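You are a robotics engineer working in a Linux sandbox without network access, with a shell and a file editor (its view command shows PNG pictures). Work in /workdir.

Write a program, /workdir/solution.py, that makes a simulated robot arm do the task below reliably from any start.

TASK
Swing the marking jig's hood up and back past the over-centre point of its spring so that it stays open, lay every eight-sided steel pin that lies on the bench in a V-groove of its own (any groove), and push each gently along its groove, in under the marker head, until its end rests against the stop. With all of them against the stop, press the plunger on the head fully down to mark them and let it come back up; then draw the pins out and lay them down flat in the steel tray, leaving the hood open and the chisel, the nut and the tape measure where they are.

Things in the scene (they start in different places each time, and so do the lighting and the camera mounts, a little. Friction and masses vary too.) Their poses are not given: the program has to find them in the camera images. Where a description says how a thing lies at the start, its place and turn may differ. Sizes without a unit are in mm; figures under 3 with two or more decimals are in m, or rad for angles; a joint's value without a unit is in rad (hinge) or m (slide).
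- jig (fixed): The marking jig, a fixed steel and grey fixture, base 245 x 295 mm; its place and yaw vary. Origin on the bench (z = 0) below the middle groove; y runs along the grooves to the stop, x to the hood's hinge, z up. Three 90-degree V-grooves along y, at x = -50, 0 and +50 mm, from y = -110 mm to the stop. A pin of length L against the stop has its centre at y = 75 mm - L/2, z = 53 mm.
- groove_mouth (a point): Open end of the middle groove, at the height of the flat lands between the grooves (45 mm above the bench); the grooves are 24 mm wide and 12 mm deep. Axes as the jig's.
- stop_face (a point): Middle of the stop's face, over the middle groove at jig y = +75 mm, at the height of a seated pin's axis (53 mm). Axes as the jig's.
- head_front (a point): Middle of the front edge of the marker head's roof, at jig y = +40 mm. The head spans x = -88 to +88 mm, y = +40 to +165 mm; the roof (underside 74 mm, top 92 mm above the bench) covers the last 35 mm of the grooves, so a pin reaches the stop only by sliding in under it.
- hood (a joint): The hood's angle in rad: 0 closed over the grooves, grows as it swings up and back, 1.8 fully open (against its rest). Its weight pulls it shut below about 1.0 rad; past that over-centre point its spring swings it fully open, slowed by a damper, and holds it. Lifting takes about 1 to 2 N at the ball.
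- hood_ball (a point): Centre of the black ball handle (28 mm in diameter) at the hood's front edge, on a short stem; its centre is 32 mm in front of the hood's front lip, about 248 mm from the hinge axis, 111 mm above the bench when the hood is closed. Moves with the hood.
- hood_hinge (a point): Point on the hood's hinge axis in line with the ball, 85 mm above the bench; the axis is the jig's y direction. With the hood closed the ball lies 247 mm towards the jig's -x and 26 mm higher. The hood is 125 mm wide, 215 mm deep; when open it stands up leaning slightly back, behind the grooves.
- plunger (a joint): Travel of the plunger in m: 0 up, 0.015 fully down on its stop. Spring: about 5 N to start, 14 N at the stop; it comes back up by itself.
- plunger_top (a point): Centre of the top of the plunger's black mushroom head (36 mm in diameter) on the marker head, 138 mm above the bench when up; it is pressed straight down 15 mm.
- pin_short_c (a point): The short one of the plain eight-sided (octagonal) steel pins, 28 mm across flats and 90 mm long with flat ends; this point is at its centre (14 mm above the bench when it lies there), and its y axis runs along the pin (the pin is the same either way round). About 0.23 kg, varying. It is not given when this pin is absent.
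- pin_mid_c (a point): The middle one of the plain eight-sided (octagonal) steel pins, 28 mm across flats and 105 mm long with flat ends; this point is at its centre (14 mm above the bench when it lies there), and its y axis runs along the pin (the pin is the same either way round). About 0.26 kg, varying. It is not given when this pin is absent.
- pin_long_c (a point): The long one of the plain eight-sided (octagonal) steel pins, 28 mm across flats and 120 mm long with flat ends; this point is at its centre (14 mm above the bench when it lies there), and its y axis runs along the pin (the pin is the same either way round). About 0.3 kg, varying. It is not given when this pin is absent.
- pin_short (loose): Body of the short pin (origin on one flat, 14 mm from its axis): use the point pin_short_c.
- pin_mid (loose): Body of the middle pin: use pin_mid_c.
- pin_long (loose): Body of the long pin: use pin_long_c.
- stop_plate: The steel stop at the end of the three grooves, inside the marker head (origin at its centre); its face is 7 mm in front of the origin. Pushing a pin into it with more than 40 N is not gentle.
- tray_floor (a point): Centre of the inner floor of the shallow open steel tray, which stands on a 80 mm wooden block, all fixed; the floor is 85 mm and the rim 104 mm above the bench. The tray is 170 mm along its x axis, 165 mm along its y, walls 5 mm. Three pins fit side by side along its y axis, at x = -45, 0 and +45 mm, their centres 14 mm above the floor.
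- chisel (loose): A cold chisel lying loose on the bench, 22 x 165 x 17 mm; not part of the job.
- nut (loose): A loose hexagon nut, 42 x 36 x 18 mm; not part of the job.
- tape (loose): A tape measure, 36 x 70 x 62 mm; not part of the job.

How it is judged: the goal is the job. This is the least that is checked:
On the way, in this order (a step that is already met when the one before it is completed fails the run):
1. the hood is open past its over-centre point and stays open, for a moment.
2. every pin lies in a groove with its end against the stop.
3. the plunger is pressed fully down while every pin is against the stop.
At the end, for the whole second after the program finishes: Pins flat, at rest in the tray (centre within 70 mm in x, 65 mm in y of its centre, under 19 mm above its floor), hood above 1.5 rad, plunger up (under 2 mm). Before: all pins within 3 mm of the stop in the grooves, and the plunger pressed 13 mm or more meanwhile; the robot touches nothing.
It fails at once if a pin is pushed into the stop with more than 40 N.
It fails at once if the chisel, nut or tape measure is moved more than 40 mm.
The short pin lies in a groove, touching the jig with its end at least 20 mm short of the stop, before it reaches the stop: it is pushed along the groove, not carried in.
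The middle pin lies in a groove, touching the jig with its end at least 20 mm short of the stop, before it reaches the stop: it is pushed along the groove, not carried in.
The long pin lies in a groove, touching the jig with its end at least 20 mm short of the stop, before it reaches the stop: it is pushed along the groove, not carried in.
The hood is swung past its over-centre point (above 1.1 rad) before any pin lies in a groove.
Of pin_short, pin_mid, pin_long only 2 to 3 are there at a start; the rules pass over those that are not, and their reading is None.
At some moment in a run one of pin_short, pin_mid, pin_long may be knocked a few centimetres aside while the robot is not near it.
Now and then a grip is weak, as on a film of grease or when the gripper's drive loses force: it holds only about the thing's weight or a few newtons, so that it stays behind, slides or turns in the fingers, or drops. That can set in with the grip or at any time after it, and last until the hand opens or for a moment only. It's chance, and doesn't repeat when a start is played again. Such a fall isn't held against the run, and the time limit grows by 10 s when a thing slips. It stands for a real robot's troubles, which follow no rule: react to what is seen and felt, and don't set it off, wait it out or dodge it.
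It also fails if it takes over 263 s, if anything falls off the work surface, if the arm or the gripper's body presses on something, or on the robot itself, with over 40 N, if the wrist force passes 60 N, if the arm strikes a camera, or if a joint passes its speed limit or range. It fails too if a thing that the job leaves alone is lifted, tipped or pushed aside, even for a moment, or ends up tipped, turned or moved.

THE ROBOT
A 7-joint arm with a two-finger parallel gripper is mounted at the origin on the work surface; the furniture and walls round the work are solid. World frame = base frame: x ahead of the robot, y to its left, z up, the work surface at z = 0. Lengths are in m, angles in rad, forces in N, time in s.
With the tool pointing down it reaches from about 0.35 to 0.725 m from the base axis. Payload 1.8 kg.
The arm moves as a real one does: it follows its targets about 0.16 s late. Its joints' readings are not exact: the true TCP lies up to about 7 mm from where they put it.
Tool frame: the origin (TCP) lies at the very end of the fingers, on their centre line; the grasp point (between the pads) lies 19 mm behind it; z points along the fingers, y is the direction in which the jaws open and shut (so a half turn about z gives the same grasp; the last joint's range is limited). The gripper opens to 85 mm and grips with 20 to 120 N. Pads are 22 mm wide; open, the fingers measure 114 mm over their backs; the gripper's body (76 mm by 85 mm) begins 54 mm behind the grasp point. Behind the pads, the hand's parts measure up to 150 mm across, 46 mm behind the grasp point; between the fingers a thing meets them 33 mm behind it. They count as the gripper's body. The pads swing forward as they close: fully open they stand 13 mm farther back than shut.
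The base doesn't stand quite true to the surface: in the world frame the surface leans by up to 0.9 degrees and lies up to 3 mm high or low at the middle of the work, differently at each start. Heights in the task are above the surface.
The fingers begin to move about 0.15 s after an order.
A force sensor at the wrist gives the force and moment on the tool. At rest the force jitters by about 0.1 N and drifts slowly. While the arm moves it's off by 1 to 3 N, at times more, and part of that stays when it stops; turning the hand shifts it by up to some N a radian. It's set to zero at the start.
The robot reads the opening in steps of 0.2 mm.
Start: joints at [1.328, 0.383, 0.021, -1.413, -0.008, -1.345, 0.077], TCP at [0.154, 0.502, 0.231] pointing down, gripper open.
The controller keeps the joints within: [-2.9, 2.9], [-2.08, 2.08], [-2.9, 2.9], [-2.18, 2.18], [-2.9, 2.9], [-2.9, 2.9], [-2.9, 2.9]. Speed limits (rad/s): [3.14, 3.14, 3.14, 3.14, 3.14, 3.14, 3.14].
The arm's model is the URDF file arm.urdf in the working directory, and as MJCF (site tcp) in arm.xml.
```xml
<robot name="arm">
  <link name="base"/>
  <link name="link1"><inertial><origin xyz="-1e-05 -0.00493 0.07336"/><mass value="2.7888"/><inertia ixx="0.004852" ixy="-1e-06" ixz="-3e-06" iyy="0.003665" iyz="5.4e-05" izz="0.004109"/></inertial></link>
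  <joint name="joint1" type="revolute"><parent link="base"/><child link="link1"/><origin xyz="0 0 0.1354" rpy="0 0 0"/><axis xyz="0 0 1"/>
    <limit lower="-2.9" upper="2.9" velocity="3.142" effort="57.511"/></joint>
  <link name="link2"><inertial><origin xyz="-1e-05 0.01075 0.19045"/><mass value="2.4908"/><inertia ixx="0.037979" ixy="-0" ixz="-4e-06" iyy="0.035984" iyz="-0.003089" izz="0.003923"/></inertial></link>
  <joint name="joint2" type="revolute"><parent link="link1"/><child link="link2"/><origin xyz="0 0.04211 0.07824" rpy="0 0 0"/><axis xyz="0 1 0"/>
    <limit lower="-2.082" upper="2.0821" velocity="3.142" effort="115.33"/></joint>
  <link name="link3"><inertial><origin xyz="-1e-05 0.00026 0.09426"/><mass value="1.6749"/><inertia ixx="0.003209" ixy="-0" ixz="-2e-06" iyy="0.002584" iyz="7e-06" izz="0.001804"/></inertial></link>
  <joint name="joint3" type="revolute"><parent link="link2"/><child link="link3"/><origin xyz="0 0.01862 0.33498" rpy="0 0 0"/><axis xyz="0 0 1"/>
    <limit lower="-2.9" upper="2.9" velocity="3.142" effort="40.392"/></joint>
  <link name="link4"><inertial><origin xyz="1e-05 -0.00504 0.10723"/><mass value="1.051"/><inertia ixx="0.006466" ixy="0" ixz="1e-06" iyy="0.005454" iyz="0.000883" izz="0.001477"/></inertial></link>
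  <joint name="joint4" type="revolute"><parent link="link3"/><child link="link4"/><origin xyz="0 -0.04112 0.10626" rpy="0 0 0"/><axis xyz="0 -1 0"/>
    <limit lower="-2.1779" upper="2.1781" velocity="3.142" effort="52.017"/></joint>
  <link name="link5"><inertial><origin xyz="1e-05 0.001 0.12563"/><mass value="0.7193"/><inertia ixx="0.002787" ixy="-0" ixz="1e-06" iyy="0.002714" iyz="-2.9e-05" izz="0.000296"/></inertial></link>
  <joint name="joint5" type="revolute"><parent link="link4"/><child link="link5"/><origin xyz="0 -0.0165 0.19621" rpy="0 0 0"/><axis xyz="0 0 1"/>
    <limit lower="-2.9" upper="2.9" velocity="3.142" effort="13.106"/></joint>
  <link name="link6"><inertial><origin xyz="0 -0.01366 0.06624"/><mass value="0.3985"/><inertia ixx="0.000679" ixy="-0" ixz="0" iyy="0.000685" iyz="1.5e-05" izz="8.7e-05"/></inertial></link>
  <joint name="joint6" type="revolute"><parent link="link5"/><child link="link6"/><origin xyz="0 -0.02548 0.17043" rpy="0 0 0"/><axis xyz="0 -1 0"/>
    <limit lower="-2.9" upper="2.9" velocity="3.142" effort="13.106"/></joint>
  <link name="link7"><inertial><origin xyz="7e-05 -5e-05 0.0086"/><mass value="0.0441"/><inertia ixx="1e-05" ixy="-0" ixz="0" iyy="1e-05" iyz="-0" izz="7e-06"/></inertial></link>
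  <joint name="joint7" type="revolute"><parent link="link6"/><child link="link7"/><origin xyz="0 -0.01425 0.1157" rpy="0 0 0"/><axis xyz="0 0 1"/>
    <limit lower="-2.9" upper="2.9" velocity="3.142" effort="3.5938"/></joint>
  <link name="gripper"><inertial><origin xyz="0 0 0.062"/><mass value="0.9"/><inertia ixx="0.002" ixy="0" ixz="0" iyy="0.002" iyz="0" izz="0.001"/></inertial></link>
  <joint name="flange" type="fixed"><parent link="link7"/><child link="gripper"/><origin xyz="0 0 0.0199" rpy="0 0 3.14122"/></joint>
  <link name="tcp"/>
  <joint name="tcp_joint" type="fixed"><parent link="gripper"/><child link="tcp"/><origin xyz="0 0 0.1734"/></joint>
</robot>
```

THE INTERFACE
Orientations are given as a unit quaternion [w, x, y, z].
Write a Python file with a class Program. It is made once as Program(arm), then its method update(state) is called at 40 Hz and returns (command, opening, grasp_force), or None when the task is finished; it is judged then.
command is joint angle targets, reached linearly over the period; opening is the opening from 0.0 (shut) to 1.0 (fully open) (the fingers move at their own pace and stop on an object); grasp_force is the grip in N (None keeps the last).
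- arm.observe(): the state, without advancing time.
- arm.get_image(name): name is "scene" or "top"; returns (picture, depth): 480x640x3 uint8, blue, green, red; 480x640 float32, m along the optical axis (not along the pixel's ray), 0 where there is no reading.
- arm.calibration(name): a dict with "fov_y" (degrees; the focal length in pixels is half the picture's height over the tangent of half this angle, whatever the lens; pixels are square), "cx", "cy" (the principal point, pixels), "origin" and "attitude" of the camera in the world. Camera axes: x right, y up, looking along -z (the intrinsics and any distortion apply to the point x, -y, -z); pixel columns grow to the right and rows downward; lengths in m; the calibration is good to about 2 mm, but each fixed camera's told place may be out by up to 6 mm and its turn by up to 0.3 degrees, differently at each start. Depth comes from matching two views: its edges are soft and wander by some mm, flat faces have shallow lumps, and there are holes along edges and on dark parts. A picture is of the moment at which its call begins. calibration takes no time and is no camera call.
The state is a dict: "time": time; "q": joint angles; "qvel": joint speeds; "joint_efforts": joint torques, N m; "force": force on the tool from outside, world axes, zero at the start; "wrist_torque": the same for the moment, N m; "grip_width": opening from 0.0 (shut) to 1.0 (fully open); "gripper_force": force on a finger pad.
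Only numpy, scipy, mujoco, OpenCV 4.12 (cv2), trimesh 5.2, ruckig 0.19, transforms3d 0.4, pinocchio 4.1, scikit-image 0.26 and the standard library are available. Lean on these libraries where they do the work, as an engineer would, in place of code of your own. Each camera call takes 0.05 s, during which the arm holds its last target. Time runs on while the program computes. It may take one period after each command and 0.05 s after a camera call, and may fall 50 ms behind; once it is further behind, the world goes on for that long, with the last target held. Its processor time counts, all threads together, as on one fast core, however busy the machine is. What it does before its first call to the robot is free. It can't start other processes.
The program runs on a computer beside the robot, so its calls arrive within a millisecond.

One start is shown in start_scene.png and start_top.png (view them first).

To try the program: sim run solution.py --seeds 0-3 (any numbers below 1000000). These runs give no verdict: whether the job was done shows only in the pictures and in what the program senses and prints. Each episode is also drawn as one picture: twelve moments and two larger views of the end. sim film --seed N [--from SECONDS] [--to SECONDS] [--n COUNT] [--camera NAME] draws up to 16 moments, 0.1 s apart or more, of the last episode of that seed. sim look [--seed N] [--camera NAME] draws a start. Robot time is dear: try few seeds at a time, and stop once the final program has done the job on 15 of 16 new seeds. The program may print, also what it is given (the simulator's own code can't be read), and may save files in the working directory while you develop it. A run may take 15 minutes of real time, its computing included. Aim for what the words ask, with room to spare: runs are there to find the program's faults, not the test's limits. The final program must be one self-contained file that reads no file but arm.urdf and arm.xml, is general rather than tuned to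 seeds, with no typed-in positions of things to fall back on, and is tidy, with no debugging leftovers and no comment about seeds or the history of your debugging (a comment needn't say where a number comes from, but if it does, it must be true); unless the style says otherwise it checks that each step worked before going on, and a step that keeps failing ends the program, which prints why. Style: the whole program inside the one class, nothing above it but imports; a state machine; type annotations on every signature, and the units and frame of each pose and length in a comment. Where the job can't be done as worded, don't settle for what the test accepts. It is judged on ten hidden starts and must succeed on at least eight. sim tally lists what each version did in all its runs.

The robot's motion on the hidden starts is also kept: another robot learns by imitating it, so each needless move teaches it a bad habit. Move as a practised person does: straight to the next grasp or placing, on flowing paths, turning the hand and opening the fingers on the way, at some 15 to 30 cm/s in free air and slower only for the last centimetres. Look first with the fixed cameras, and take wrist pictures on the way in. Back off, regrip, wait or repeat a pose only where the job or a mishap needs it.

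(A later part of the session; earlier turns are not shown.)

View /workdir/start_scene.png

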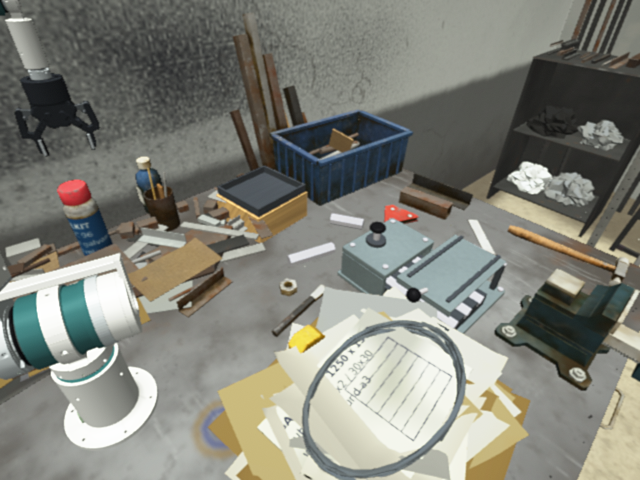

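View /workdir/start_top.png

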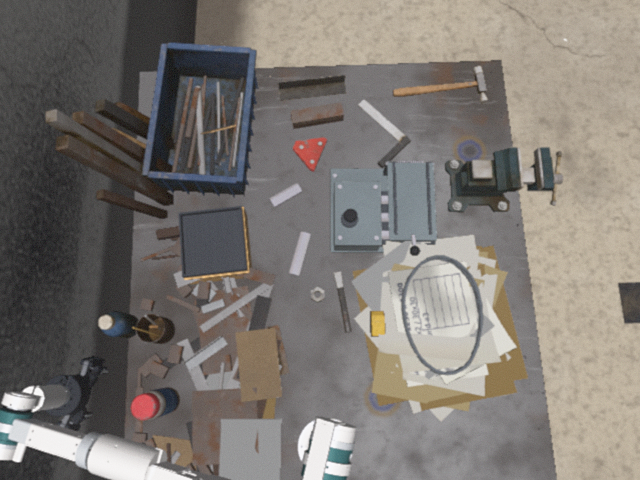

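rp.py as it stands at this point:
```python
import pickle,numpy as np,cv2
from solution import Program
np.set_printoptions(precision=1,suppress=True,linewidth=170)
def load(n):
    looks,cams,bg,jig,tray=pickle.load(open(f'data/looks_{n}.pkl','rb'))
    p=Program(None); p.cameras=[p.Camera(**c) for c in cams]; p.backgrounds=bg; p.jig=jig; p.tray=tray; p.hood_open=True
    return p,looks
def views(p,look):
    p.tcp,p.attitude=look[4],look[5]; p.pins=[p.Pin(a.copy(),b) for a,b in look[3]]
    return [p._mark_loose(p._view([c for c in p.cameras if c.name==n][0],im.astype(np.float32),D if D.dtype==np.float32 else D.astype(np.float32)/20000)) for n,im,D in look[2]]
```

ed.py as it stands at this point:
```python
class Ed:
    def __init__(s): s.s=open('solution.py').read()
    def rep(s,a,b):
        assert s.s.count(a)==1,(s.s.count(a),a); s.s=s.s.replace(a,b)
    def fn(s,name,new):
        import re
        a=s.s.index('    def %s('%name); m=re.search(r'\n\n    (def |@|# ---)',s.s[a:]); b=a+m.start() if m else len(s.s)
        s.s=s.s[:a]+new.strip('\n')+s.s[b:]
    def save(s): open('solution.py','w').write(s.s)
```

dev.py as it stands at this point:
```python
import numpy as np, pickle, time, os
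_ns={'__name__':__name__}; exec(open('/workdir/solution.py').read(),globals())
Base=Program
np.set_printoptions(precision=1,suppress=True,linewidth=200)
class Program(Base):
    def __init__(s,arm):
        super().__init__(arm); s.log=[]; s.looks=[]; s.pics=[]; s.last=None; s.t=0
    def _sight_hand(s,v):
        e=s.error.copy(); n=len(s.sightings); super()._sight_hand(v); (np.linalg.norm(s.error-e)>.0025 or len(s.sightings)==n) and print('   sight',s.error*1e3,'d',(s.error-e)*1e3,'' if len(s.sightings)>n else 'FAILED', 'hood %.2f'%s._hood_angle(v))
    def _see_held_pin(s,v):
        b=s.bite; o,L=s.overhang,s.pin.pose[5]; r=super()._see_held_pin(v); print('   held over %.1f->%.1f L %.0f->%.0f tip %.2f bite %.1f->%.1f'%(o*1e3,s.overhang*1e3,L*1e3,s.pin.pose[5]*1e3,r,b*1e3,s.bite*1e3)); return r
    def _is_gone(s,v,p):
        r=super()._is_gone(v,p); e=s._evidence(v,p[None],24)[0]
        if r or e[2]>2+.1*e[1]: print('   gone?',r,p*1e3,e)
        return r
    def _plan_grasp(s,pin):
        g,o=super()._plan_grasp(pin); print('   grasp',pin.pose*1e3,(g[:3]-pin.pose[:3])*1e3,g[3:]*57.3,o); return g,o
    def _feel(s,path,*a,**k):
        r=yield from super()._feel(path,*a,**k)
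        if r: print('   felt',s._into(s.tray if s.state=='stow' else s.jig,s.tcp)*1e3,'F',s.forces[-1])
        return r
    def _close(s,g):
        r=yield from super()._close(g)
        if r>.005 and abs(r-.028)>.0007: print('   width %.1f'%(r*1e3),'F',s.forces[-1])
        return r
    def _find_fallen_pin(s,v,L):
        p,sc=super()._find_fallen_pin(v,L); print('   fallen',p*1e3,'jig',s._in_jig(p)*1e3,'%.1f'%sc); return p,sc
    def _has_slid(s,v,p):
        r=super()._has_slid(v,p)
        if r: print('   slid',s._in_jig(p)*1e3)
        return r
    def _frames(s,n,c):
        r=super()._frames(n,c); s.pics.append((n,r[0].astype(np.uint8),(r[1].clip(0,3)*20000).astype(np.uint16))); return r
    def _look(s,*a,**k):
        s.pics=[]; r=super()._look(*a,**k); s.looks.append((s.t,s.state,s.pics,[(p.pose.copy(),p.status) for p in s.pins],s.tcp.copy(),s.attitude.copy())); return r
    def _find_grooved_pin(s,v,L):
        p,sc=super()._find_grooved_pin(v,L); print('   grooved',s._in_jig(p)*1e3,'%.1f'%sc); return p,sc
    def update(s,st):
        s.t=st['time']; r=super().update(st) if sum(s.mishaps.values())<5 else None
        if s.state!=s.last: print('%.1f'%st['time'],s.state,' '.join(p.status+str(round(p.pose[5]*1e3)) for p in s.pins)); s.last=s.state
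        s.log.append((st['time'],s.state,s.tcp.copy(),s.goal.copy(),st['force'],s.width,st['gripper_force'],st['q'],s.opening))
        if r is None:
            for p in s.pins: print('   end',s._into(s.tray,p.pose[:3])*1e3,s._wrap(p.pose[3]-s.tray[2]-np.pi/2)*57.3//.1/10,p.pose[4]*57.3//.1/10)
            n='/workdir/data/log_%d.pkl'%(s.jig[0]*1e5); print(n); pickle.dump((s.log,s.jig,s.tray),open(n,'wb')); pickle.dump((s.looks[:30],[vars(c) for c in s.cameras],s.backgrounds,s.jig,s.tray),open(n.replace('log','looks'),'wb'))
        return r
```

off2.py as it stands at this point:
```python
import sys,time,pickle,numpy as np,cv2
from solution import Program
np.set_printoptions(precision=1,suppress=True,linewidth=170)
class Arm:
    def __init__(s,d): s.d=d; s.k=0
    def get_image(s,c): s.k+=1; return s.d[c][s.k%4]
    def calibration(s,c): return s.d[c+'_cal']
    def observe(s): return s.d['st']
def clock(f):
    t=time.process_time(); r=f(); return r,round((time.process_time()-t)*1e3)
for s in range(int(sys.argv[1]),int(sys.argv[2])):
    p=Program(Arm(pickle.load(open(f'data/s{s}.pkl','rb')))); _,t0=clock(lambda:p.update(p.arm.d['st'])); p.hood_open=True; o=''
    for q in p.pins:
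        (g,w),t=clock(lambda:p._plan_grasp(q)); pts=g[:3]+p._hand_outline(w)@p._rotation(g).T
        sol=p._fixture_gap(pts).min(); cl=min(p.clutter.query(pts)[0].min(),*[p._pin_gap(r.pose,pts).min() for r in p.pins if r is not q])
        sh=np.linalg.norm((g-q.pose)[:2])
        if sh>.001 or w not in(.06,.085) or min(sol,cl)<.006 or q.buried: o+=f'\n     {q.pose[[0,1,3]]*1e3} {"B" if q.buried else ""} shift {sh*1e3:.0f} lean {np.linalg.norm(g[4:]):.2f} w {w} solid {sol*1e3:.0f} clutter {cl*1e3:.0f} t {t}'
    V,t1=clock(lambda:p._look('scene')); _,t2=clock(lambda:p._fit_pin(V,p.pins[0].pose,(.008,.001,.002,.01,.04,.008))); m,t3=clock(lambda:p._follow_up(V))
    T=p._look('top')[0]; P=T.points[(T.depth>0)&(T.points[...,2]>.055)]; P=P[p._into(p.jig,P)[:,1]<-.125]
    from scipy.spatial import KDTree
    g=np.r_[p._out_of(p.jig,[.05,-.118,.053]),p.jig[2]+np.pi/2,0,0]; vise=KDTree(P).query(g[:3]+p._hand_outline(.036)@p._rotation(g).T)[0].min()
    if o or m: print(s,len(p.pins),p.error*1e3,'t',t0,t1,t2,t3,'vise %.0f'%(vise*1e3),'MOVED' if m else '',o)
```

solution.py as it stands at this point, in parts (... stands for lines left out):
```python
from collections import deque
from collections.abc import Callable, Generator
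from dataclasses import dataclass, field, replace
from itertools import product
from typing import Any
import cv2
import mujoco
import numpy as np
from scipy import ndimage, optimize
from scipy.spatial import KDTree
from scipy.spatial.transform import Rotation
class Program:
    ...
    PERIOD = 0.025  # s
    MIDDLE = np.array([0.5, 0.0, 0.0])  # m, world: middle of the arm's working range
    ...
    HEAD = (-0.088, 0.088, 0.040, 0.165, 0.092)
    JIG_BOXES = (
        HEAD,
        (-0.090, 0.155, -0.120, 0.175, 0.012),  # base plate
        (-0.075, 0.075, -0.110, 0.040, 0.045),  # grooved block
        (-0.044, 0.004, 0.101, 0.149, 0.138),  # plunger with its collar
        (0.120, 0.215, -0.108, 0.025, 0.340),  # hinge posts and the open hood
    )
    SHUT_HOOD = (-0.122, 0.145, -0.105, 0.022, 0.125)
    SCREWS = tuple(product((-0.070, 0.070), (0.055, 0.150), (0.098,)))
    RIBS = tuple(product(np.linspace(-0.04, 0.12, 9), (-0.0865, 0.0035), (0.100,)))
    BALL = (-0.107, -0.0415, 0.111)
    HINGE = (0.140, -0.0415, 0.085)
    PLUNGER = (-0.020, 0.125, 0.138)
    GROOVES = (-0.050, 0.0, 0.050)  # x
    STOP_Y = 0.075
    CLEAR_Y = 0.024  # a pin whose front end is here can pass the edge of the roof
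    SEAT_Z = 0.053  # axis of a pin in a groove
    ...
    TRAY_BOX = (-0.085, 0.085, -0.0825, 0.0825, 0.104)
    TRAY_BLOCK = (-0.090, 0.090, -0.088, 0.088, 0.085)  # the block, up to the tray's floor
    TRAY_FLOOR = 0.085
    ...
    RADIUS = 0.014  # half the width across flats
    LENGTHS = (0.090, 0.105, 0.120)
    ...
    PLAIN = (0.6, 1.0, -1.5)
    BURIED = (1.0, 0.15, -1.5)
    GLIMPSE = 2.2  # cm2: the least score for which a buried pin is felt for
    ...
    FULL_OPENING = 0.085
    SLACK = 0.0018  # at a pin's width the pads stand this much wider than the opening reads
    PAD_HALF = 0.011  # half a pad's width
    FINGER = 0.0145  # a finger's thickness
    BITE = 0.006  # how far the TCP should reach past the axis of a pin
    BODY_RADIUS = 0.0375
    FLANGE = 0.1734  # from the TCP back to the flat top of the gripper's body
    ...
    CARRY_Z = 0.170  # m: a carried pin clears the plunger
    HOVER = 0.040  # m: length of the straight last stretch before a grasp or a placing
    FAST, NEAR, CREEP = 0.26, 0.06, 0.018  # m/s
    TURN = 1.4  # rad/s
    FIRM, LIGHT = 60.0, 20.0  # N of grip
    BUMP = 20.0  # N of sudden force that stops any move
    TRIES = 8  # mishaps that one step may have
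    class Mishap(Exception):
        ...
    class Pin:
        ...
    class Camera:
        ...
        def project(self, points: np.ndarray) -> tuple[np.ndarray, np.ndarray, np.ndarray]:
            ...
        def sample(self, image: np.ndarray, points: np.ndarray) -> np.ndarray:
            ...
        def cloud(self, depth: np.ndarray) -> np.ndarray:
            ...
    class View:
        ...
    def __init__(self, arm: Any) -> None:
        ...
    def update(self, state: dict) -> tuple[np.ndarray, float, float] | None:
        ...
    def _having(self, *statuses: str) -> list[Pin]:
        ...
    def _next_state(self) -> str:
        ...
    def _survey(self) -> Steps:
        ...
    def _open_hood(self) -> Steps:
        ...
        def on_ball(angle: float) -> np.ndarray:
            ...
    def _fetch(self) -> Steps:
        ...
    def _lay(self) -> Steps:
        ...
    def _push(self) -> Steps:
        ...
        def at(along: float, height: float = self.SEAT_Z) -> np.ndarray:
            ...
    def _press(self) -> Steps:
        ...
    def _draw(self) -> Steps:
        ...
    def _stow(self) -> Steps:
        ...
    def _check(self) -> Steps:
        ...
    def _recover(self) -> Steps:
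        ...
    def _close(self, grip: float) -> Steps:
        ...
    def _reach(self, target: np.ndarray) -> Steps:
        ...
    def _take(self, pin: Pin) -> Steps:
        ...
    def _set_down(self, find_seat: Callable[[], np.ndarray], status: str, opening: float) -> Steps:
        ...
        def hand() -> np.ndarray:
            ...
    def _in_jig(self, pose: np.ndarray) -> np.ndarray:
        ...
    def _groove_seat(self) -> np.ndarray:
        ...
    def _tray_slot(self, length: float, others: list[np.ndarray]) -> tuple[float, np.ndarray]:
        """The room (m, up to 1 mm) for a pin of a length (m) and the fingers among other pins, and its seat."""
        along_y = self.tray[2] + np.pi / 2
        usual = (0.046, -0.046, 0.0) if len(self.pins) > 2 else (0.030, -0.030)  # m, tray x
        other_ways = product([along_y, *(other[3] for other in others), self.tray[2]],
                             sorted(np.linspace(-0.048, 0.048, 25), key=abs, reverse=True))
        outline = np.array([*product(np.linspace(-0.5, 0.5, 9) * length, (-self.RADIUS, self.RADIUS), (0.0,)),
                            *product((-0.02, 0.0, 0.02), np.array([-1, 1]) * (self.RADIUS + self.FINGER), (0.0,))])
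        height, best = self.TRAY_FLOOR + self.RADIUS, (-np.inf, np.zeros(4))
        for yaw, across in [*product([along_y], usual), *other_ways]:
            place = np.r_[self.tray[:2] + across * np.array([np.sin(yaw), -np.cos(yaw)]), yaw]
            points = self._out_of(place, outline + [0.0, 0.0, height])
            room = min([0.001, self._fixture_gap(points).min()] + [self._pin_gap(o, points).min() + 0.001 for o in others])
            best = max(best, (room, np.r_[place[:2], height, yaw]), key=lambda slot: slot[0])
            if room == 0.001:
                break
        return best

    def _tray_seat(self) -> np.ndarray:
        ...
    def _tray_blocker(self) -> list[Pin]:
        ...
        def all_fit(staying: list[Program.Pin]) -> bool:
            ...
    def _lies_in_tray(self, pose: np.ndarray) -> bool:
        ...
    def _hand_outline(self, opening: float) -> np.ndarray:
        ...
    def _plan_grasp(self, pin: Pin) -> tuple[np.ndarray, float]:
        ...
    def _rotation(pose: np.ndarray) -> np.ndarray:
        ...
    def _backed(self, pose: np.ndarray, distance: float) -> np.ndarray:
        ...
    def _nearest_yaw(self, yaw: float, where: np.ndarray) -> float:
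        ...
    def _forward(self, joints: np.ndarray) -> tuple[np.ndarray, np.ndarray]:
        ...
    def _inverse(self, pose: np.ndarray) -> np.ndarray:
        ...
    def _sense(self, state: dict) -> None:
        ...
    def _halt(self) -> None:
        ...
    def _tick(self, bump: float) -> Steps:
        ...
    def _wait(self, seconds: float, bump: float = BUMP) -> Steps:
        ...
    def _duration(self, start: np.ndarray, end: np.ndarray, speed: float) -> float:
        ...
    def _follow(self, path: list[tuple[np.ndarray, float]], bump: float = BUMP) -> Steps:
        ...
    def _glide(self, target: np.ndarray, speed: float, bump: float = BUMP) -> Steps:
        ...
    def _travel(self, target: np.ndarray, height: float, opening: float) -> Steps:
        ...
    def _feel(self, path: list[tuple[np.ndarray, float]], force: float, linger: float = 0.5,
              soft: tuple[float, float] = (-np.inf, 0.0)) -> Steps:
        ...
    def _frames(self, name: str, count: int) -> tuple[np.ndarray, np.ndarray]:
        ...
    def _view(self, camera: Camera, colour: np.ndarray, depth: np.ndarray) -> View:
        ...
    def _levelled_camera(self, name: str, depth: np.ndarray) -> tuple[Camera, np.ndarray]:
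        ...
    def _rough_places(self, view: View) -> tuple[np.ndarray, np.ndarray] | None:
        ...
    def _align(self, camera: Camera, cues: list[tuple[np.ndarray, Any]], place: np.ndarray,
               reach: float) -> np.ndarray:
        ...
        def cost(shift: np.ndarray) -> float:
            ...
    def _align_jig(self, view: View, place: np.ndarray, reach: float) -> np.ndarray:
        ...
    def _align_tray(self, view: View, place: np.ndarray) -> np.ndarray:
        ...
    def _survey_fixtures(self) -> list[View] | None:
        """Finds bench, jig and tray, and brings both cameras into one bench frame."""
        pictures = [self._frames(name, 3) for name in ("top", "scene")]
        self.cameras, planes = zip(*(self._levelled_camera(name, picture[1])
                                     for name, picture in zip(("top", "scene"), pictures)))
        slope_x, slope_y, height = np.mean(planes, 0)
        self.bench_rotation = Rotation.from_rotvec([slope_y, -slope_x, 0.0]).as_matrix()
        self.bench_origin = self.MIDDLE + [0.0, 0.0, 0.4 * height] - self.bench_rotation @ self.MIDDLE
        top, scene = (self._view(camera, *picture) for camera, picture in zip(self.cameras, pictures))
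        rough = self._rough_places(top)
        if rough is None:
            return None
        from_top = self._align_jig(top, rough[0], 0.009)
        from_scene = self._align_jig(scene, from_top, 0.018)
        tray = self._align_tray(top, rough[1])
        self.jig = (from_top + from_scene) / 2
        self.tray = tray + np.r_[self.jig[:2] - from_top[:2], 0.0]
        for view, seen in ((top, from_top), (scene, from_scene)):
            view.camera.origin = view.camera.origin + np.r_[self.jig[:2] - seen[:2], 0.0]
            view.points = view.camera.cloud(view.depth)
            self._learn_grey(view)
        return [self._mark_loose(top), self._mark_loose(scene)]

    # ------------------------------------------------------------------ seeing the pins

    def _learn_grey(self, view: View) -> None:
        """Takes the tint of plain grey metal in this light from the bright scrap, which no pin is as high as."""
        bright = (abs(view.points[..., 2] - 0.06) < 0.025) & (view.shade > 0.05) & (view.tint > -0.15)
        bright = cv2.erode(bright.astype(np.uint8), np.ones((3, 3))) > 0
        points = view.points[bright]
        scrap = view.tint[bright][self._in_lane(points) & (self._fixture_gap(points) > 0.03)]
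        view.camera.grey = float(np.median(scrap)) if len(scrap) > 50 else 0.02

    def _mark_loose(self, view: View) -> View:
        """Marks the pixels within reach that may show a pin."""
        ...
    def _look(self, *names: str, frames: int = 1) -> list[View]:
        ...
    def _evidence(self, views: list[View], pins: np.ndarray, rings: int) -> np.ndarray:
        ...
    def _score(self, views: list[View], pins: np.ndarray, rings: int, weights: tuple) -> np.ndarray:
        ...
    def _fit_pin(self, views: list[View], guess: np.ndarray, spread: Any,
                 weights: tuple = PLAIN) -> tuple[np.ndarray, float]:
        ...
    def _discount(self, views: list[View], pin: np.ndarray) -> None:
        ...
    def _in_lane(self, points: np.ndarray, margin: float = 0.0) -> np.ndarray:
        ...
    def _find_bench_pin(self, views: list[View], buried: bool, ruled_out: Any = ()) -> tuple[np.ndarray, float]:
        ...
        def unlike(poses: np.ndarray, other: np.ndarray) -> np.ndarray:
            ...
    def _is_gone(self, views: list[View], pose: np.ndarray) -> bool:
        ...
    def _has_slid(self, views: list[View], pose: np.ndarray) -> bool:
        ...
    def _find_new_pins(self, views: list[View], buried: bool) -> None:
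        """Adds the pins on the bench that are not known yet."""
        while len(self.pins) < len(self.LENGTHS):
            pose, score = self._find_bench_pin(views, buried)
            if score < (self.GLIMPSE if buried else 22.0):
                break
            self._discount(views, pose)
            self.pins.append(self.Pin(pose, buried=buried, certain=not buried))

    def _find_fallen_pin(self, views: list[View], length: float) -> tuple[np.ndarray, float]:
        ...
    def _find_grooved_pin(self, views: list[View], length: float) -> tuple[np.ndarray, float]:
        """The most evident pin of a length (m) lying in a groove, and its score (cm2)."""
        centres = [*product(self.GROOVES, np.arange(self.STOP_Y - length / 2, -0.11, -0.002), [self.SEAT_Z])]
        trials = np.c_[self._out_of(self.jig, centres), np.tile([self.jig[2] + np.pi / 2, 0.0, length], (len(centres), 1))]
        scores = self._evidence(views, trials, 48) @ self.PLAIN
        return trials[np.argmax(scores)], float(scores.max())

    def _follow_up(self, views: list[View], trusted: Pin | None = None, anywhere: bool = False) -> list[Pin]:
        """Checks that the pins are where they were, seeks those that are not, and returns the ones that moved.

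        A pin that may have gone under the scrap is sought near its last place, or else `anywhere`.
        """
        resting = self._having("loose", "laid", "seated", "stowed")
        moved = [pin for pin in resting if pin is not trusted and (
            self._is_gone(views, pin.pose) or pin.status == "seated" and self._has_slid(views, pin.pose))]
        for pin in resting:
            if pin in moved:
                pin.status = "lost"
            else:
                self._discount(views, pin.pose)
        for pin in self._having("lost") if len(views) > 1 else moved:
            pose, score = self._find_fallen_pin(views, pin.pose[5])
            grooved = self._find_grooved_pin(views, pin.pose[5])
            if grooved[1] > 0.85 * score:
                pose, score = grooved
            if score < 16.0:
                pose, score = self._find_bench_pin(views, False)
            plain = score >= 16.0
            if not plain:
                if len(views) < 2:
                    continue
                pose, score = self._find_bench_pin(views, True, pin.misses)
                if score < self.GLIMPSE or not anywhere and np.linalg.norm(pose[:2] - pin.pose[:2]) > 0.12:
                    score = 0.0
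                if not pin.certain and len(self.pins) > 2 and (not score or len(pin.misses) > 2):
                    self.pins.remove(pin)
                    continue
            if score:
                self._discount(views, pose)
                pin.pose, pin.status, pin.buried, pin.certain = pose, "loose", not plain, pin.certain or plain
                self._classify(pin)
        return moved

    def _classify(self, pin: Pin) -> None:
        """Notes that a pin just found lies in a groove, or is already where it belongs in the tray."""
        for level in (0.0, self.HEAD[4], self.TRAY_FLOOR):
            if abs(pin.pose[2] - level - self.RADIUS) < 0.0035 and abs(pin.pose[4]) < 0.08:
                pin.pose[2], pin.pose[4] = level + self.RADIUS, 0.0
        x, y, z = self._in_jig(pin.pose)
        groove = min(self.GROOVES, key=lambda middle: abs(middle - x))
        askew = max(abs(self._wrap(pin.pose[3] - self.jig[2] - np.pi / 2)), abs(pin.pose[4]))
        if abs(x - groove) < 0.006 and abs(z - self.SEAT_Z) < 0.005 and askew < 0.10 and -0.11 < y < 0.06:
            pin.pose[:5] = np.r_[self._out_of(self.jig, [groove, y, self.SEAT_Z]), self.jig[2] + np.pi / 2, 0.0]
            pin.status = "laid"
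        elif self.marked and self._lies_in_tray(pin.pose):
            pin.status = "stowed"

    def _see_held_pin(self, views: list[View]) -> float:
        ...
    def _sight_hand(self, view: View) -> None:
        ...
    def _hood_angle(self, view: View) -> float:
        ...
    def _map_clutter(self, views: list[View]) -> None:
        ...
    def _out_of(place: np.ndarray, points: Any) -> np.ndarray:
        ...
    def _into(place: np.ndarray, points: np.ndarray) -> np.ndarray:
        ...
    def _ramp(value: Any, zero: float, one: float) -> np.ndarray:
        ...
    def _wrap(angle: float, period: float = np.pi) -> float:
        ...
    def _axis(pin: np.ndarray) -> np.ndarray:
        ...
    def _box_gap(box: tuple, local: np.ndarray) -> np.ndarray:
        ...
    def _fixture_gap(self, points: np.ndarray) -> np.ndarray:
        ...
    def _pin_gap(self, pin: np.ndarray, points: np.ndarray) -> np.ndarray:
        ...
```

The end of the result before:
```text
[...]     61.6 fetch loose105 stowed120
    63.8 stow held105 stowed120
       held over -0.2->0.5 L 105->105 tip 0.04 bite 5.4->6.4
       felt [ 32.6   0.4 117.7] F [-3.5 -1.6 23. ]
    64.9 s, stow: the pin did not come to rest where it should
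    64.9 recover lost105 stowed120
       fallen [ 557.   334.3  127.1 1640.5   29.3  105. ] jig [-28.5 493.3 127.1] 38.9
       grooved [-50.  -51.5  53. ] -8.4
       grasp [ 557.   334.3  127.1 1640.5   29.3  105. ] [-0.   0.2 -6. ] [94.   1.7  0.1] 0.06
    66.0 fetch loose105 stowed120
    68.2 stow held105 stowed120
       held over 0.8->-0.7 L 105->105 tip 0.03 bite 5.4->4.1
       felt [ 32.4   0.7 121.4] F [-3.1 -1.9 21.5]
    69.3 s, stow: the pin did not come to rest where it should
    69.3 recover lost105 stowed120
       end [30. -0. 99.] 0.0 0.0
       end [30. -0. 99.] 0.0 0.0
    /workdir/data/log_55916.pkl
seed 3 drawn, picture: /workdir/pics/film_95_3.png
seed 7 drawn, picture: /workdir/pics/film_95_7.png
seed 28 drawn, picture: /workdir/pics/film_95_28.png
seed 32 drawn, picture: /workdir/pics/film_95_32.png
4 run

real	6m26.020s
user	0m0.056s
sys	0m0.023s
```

```bash
cd /workdir; python - <<'E'
from rp import *
p,looks=load(58200); ims=[]
for l in looks:
    if l[1] in('press','draw') and l[0]<58 :
        V=views(p,l); v=V[0]; u,w,_=v.camera.project(p._out_of(p.jig,[-.03,-.02,.05])); u,w=int(u),int(w)
        for y in (15,5,-5,-21,-35):
            pose=np.r_[p._out_of(p.jig,[-.05,y/1e3,.053]),p.jig[2]+np.pi/2,0,.12]; print(y,p._evidence(V,pose[None],48)[0],end=' ')
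        print()
        h=cv2.applyColorMap(np.clip((v.points[...,2]-.02)/.06*255,0,255).astype(np.uint8),cv2.COLORMAP_TURBO)
        m=(np.dstack([v.steel,v.loose,v.likely])*255).astype(np.uint8)
        ims.append(np.hstack([cv2.resize(a[w-40:w+40,u-53:u+53],None,fx=6,fy=6,interpolation=cv2.INTER_NEAREST) for a in (l[2][0][1],h,m)]))
cv2.imwrite('m.png',np.vstack(ims))
E
```

View /workdir/m.png

```text
15 [14.8 16.6  1. ] 5 [14.8 17.8  1.9] -5 [14.9 19.3  1.7] -21 [15.1 20.9  1.7] -35 [13.1 18.4  2.9] 
15 [14.7 16.5  0.5] 5 [14.4 17.8  1.5] -5 [14.5 18.6  1.6] -21 [14.7 19.4  1.8] -35 [12.7 17.4  2.7] 
15 [14.9 16.5  0.9] 5 [14.7 17.8  1.7] -5 [14.9 18.8  1.8] -21 [15.  20.5  1.9] -35 [12.9 18.5  2.8] 
15 [14.9 17.   0.9] 5 [14.9 18.6  1.6] -5 [15.  19.4  1.6] -21 [15.2 20.9  1.8] -35 [13.2 18.9  3. ]
```

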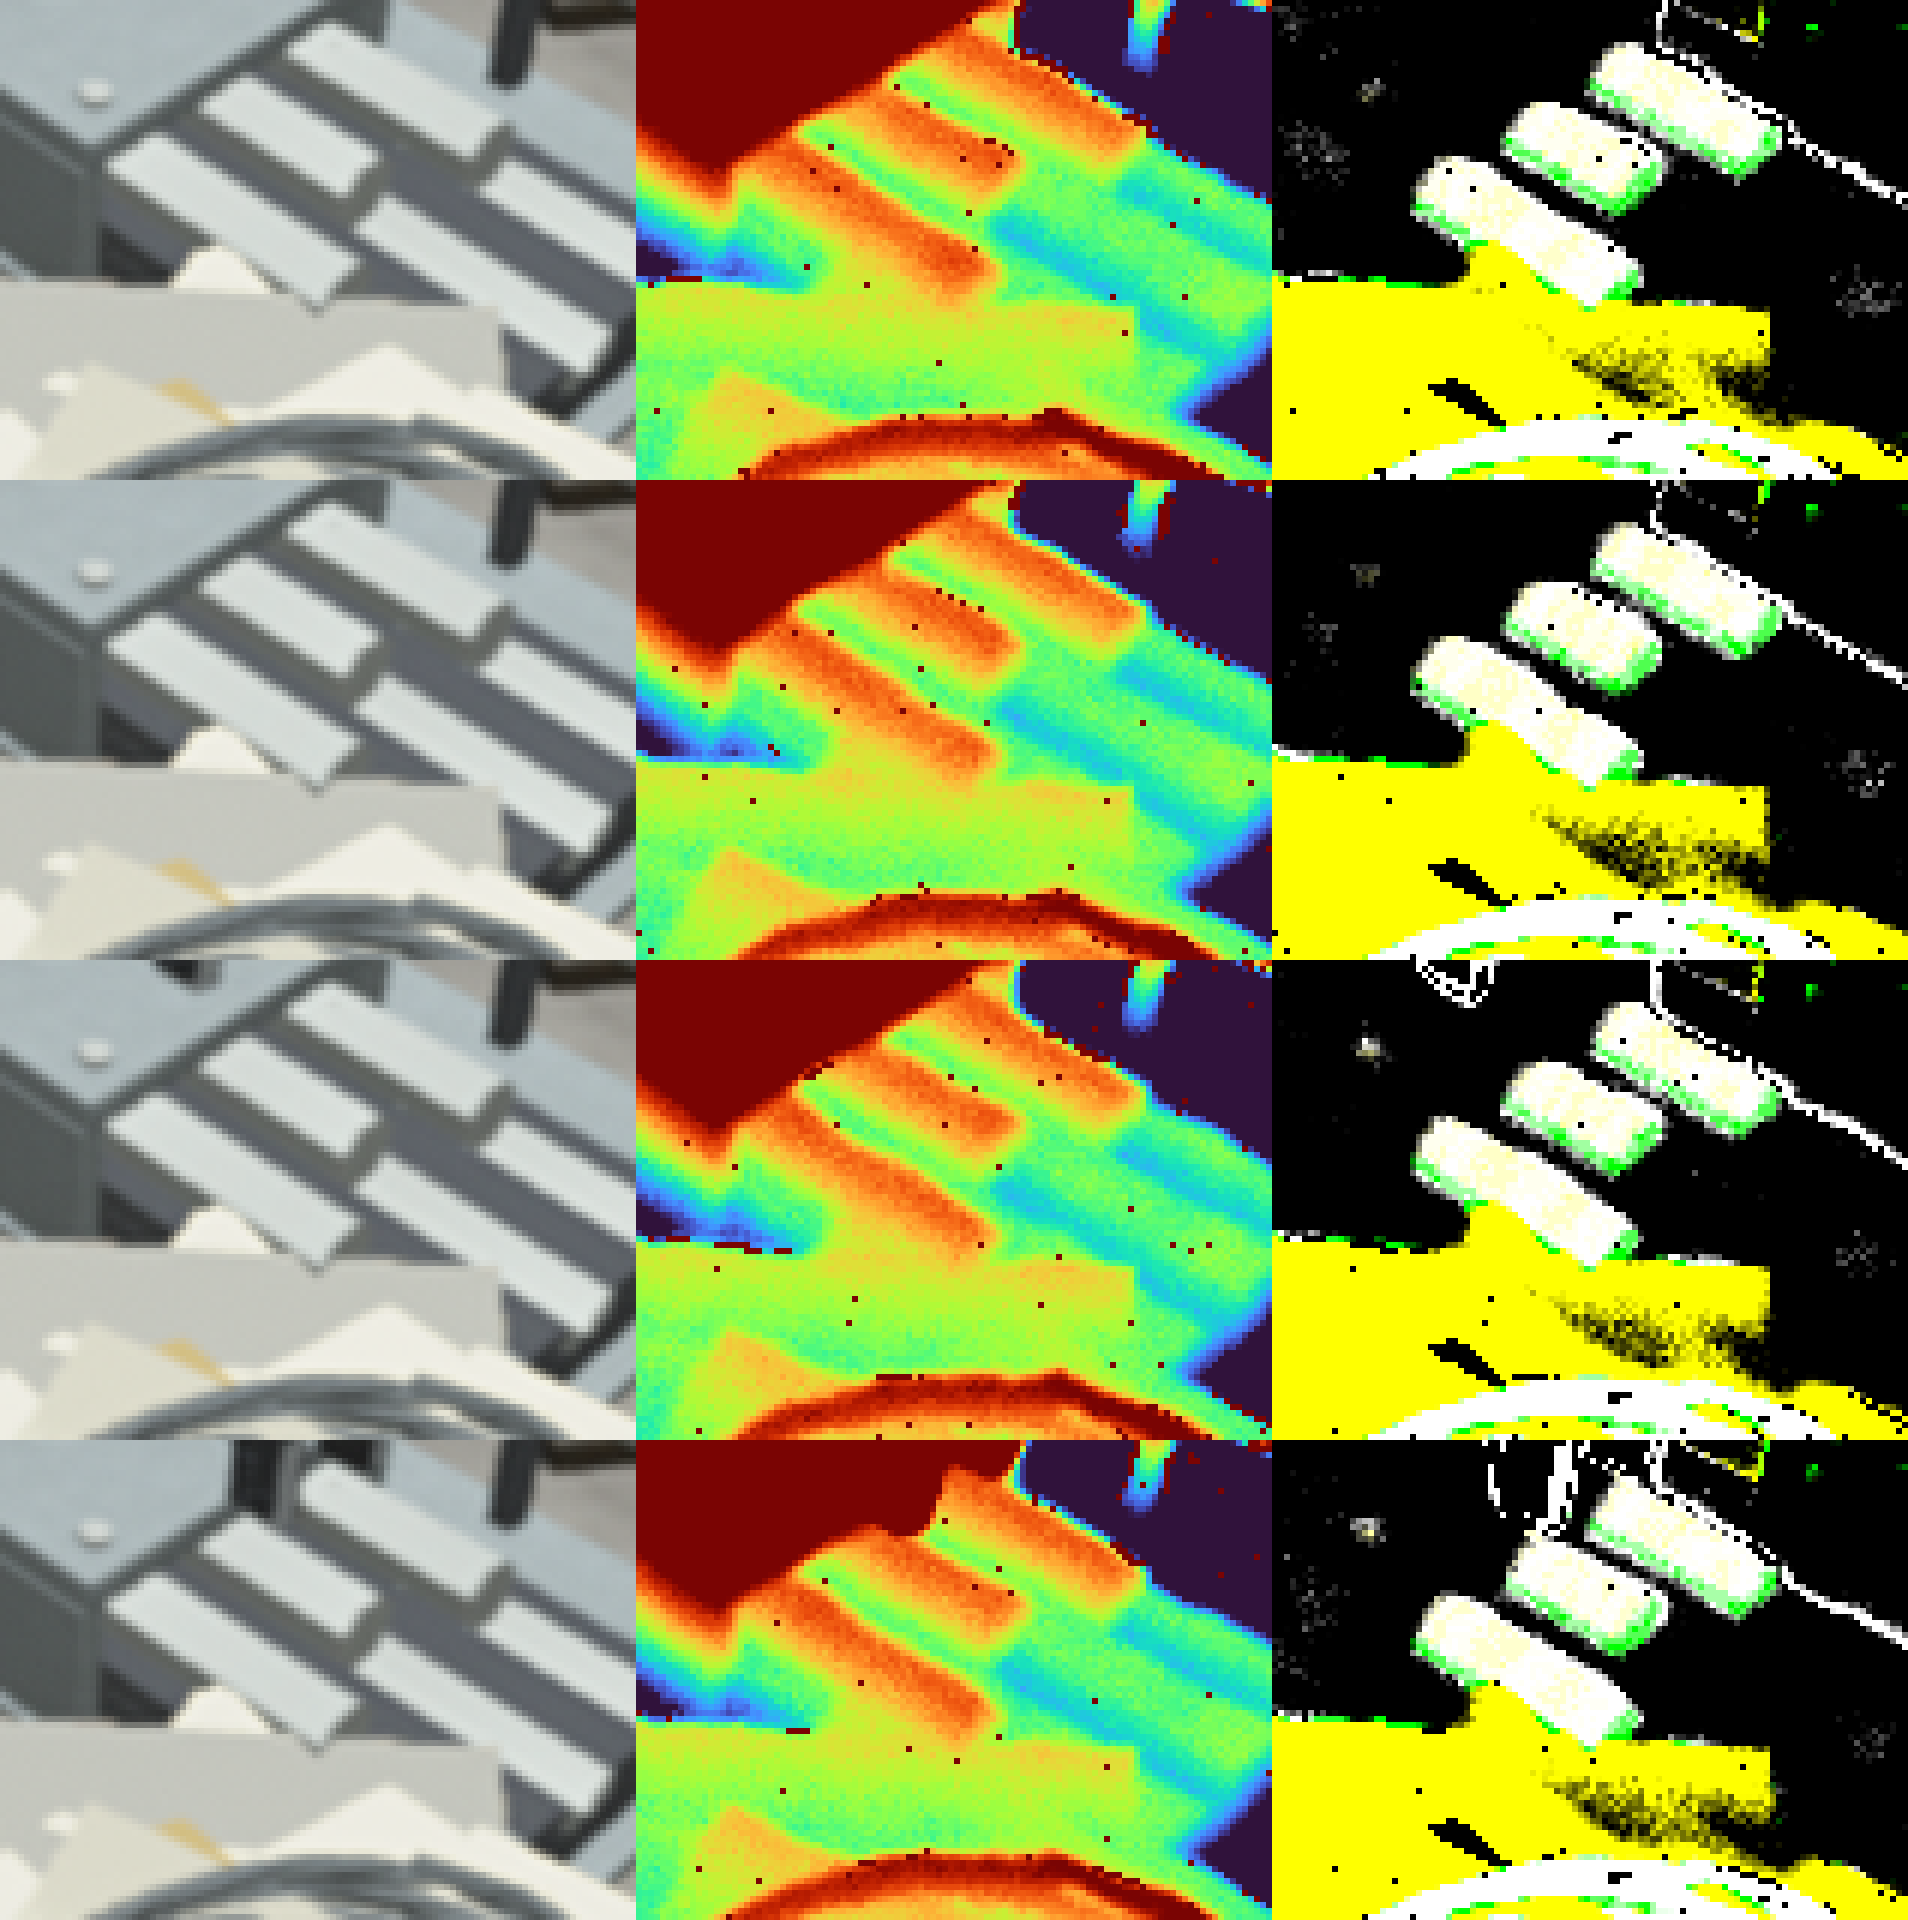

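```bash
cd /workdir; python - <<'E'
from ed import Ed
e=Ed()
e.fn('_has_slid','''
    def _rear_end(self, views: list[View], groove: float) -> float:
        """Jig y (m) at which the top flat of a pin begins in the groove at jig x = `groove`; inf if none shows."""
        points = np.vstack([view.points[(view.loose > 0.5) & (abs(view.points[..., 2] - self.SEAT_Z - 0.0135) < 0.0045)]
                            for view in views])
        x, y, _ = self._into(self.jig, points).T
        y = np.sort(y[(abs(x - groove) < 0.006) & (y > -0.17) & (y < self.HEAD[2])])
        dense = y[:-8][y[8:] - y[:-8] < 0.008]
        return float(dense[0]) - 0.002 if len(dense) > 20 else np.inf

    def _has_moved(self, views: list[View], pin: Pin) -> bool:
        """Whether a pin is seen to have left its place."""
        x, y, _ = self._in_jig(pin.pose)
        slid = pin.status == "seated" and self._rear_end(views, x) < y - pin.pose[5] / 2 - 0.006
        return slid or self._is_gone(views, pin.pose)
''')
e.fn('_find_grooved_pin','''
    def _find_grooved_pin(self, views: list[View], length: float) -> np.ndarray | None:
        """The pose of a pin of a length (m) that lies along one of the grooves."""
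        for groove in self.GROOVES:
            rear = self._rear_end(views, groove)
            centre = [groove, min(rear, self.STOP_Y - length) + length / 2, self.SEAT_Z]
            pose = np.r_[self._out_of(self.jig, centre), self.jig[2] + np.pi / 2, 0.0, length]
            if rear < self.HEAD[2] and not self._is_gone(views, pose):
                return pose
        return None
''')
e.fn('_follow_up','''
    def _follow_up(self, views: list[View], trusted: Pin | None = None, anywhere: bool = False) -> list[Pin]:
        """Checks that the pins are where they were, seeks those that are not, and returns the ones that moved."""
        resting = self._having("loose", "laid", "seated", "stowed")
        moved = [pin for pin in resting if pin is not trusted and self._has_moved(views, pin)]
        for pin in resting:
            if pin in moved:
                pin.status = "lost"
            else:
                self._discount(views, pin.pose)
        for pin in self._having("lost") if len(views) > 1 else moved:
            if self._seek_in_plain_sight(views, pin) or len(views) > 1 and self._seek_under_scrap(views, pin, anywhere):
                self._discount(views, pin.pose)
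        return moved

    def _seek_in_plain_sight(self, views: list[View], pin: Pin) -> bool:
        """Looks for a lost pin in the grooves, then wherever the scene has changed, then on the bench."""
        pose, status = self._find_grooved_pin(views, pin.pose[5]), "laid"
        if pose is None:
            pose, score = self._find_fallen_pin(views, pin.pose[5])
            if score < self.PLAIN_SIGHT:
                pose, score = self._find_bench_pin(views, False)
                pose[5] = pin.pose[5] if self.marked else pose[5]
            if score < self.PLAIN_SIGHT:
                return False
            for level in (0.0, self.HEAD[4], self.TRAY_FLOOR):
                if abs(pose[2] - level - self.RADIUS) < 0.0035 and abs(pose[4]) < 0.08:
                    pose[2], pose[4] = level + self.RADIUS, 0.0
            status = "stowed" if self.marked and self._lies_in_tray(pose) else "loose"
        pin.pose, pin.status, pin.buried, pin.certain = pose, status, False, True
        return True

    def _seek_under_scrap(self, views: list[View], pin: Pin, anywhere: bool) -> bool:
        """Looks for glimpses of a lost pin near its last place, or `anywhere`; drops one that never was."""
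        pose, score = self._find_bench_pin(views, True, pin.misses)
        found = score >= self.GLIMPSE and (anywhere or np.linalg.norm(pose[:2] - pin.pose[:2]) < 0.12)
        if not pin.certain and len(self.pins) > 2 and (not found or len(pin.misses) > 2):
            self.pins.remove(pin)
            return False
        if found:
            pin.pose, pin.status, pin.buried = pose, "loose", True
        return found
''')
a=e.s.index("    def _classify("); b=e.s.index("    def _see_held_pin"); e.s=e.s[:a]+e.s[b:]
e.rep("    GLIMPSE =","    PLAIN_SIGHT = 18.0  # cm2: the least score of a pin in plain sight\n    GLIMPSE =")
e.rep("else 22.0)","else self.PLAIN_SIGHT)")
e.rep("* length, (-self.RADIUS, self.RADIUS), (0.0,))","* length, (-self.RADIUS, 0.0, self.RADIUS), (0.0,))")
a=e.s.index("        tray = self._align_tray(top, rough[1])"); b=e.s.index("        return [self._mark_loose(top)")
e.s=e.s[:a]+'''        self.jig = (from_top + from_scene) / 2
        for view, seen in ((top, from_top), (scene, from_scene)):
            view.camera.origin = view.camera.origin + np.r_[self.jig[:2] - seen[:2], 0.0]
        self.tray = self._align_tray(top, rough[1] + np.r_[self.jig[:2] - from_top[:2], 0.0])

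        # Turn each camera half way about the jig until both see the tray in one direction. The
        # scene camera judges only across its line of sight well.
        sight, lever = self.tray[:2] - scene.camera.origin[:2], self.tray[:2] - self.jig[:2]
        apart = self._align_tray(scene, self.tray)[:2] - self.tray[:2]
        twist = np.clip(apart @ [-sight[1], sight[0]] / (lever @ sight), -0.012, 0.012)
        pivot = np.r_[self.jig[:2], 0.0]
        for view, angle in ((top, twist / 2), (scene, -twist / 2)):
            turn = Rotation.from_euler("z", angle).as_matrix()
            view.camera.origin = pivot + turn @ (view.camera.origin - pivot)
            view.camera.rotation = turn @ view.camera.rotation
            view.points = view.camera.cloud(view.depth)
        self.tray += twist / 2 * np.array([-lever[1], lever[0], 1.0])
        for view in (top, scene):
            self._learn_grey(view)
'''+e.s[b:]
e.save()
s=open('dev.py').read()
a=s.index("    def _has_slid"); b=s.index("    def _frames"); s=s[:a]+"""    def _has_moved(s,v,p):
        r=super()._has_moved(v,p)
        if r: print('   moved',p.status,s._in_jig(p.pose)*1e3)
        return r
"""+s[b:]
s=s.replace("p,sc=super()._find_grooved_pin(v,L); print('   grooved',s._in_jig(p)*1e3,'%.1f'%sc); return p,sc","p=super()._find_grooved_pin(v,L); p is None or print('   grooved',s._in_jig(p)*1e3); return p")
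open('dev.py','w').write(s)
E
python - <<'E'
from rp import *
import glob
for n in (58200,55455,59121,55916):
    p,looks=load(n); o=[]
    for l in looks:
        V=views(p,l)
        o+=[round((p._rear_end(V,p._in_jig(q.pose)[0])-.075+q.pose[5])*1e3,1) for q in p._having('seated')]
        for g in p.GROOVES:
            if all(abs(p._in_jig(q.pose)[0]-g)>.01 for q in p._having('seated','laid','held','lost')) and p._rear_end(V,g)<1: print('spurious',l[0],l[1],g,p._rear_end(V,g))
    print(np.array(o))
    l=[l for l in looks if l[1]=='press'][0]
    for k in range(len(l[3])):
        V=views(p,l); q=p.pins[k]; t=q.pose.copy(); q.status='lost'; p._follow_up(V); print(p._seek_in_plain_sight(V,q),q.status,(q.pose-t)*1e3)
E
cat > off3.py <<'E'
exec(open('off2.py').read().split("for s in range")[0])
O=[]
for s in range(int(sys.argv[1]),int(sys.argv[2])):
    p=Program(Arm(pickle.load(open(f'data/s{s}.pkl','rb')))); p.update(p.arm.d['st']); V=p._look('top','scene',frames=3)
    q=max((q for q in p.pins if not q.buried),key=lambda q:q.pose[1])
    a,b=[p._fit_pin([v],q.pose,(.003,.003,0,.02,0,0))[0] for v in V]; O.append(np.r_[(b-a)[:2],p._align_tray(V[0],p.tray)[:2]-p.tray[:2],p._align_tray(V[1],p.tray)[:2]-p.tray[:2]])
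    if any(q.buried for q in p.pins) or len(p.pins)<2: print(s,[(q.pose[:2]*1e3,q.buried) for q in p.pins if q.buried])
    print(len(p.pins),end='')
print(); print(np.mean(O,0)*1e3,np.std(O,0)*1e3)
E
export OMP_NUM_THREADS=1; for k in 0 20 40 60; do python off3.py $k $((k+20)) > o$k.log 2>&1 & done; wait; cat o0.log o20.log o40.log o60.log
```

```text
[-1.3 -0.8 -0.8 -1.6  inf -0.4 -5.7 -1.3 -5.6  0.3 -4.6 -3.  -3.1 -3.6 -1.3  inf -2.9 -0.4  inf -1.8  inf -3.4  inf -3.1  inf -2.7  inf -5.3]
True laid [0. 0. 0. 0. 0. 0.]
True laid [-0.4 -4.5  0.   0.   0.   0. ]
True laid [-0.3 -3.   0.   0.   0.   0. ]
[-0.8 -2.  -3.9  0.  -1.5  1.1 -0.7 -2.7 -3.4 -0.7 -1.8 -1.7  4.8 -1.2 -2.   0.2 -1.2 -0.  -2.1 -0.3 -0.8]
True laid [ 0.  -0.7  0.   0.   0.   0. ]
True laid [ 0.1 -1.8  0.   0.   0.   0. ]
True laid [ 0.  -1.7  0.   0.   0.   0. ]
[-1.3 -1.5 -2.  -1.9  inf -2.   inf -2.6  inf -2.9 -3.4 -2.4  inf -1.5 -2.7 -2.5 -3.1  inf -1.7  inf -2.8  inf -2.9]
True laid [-0.3 -2.3  0.   0.   0.   0. ]
False lost [0. 0. 0. 0. 0. 0.]
True laid [-0.2 -1.5  0.   0.   0.   0. ]
[-1.  -1.2 -1.3 -1.4 -1.8  6.  -1.2 -1.  -1.4 -1.1 -1.4 12.3 -0.3 11.1  0.1]
True laid [-0.1 -1.1  0.   0.   0.   0. ]
True laid [-0.1 -1.4  0.   0.   0.   0. ]
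222 [(array([386. , 215.6]), True)]
33326 [(array([368.3, 217.6]), True)]
37 [(array([357.5, 213.9]), True)]
3332322323332
[-0.6  2.   0.   0.   2.1  3.4] [1.7 1.6 0.  0.  0.7 1.3]
33223323323332 [(array([382.3, 282.6]), True)]
33223232
[ 0.   2.  -0.   0.   2.5  4. ] [1.4 1.8 0.  0.  0.8 1.3]
23332232323322223333
[-0.2  1.9 -0.   0.   2.   3.3] [1.2 1.8 0.  0.  1.3 2. ]
2223223368 [(array([396.4, 212.4]), True)]
322372 [(array([373.6, 210.7]), True)]
33322223
[-0.6  2.   0.  -0.   2.6  4.1] [1.7 1.6 0.  0.  0.9 1.5]
```

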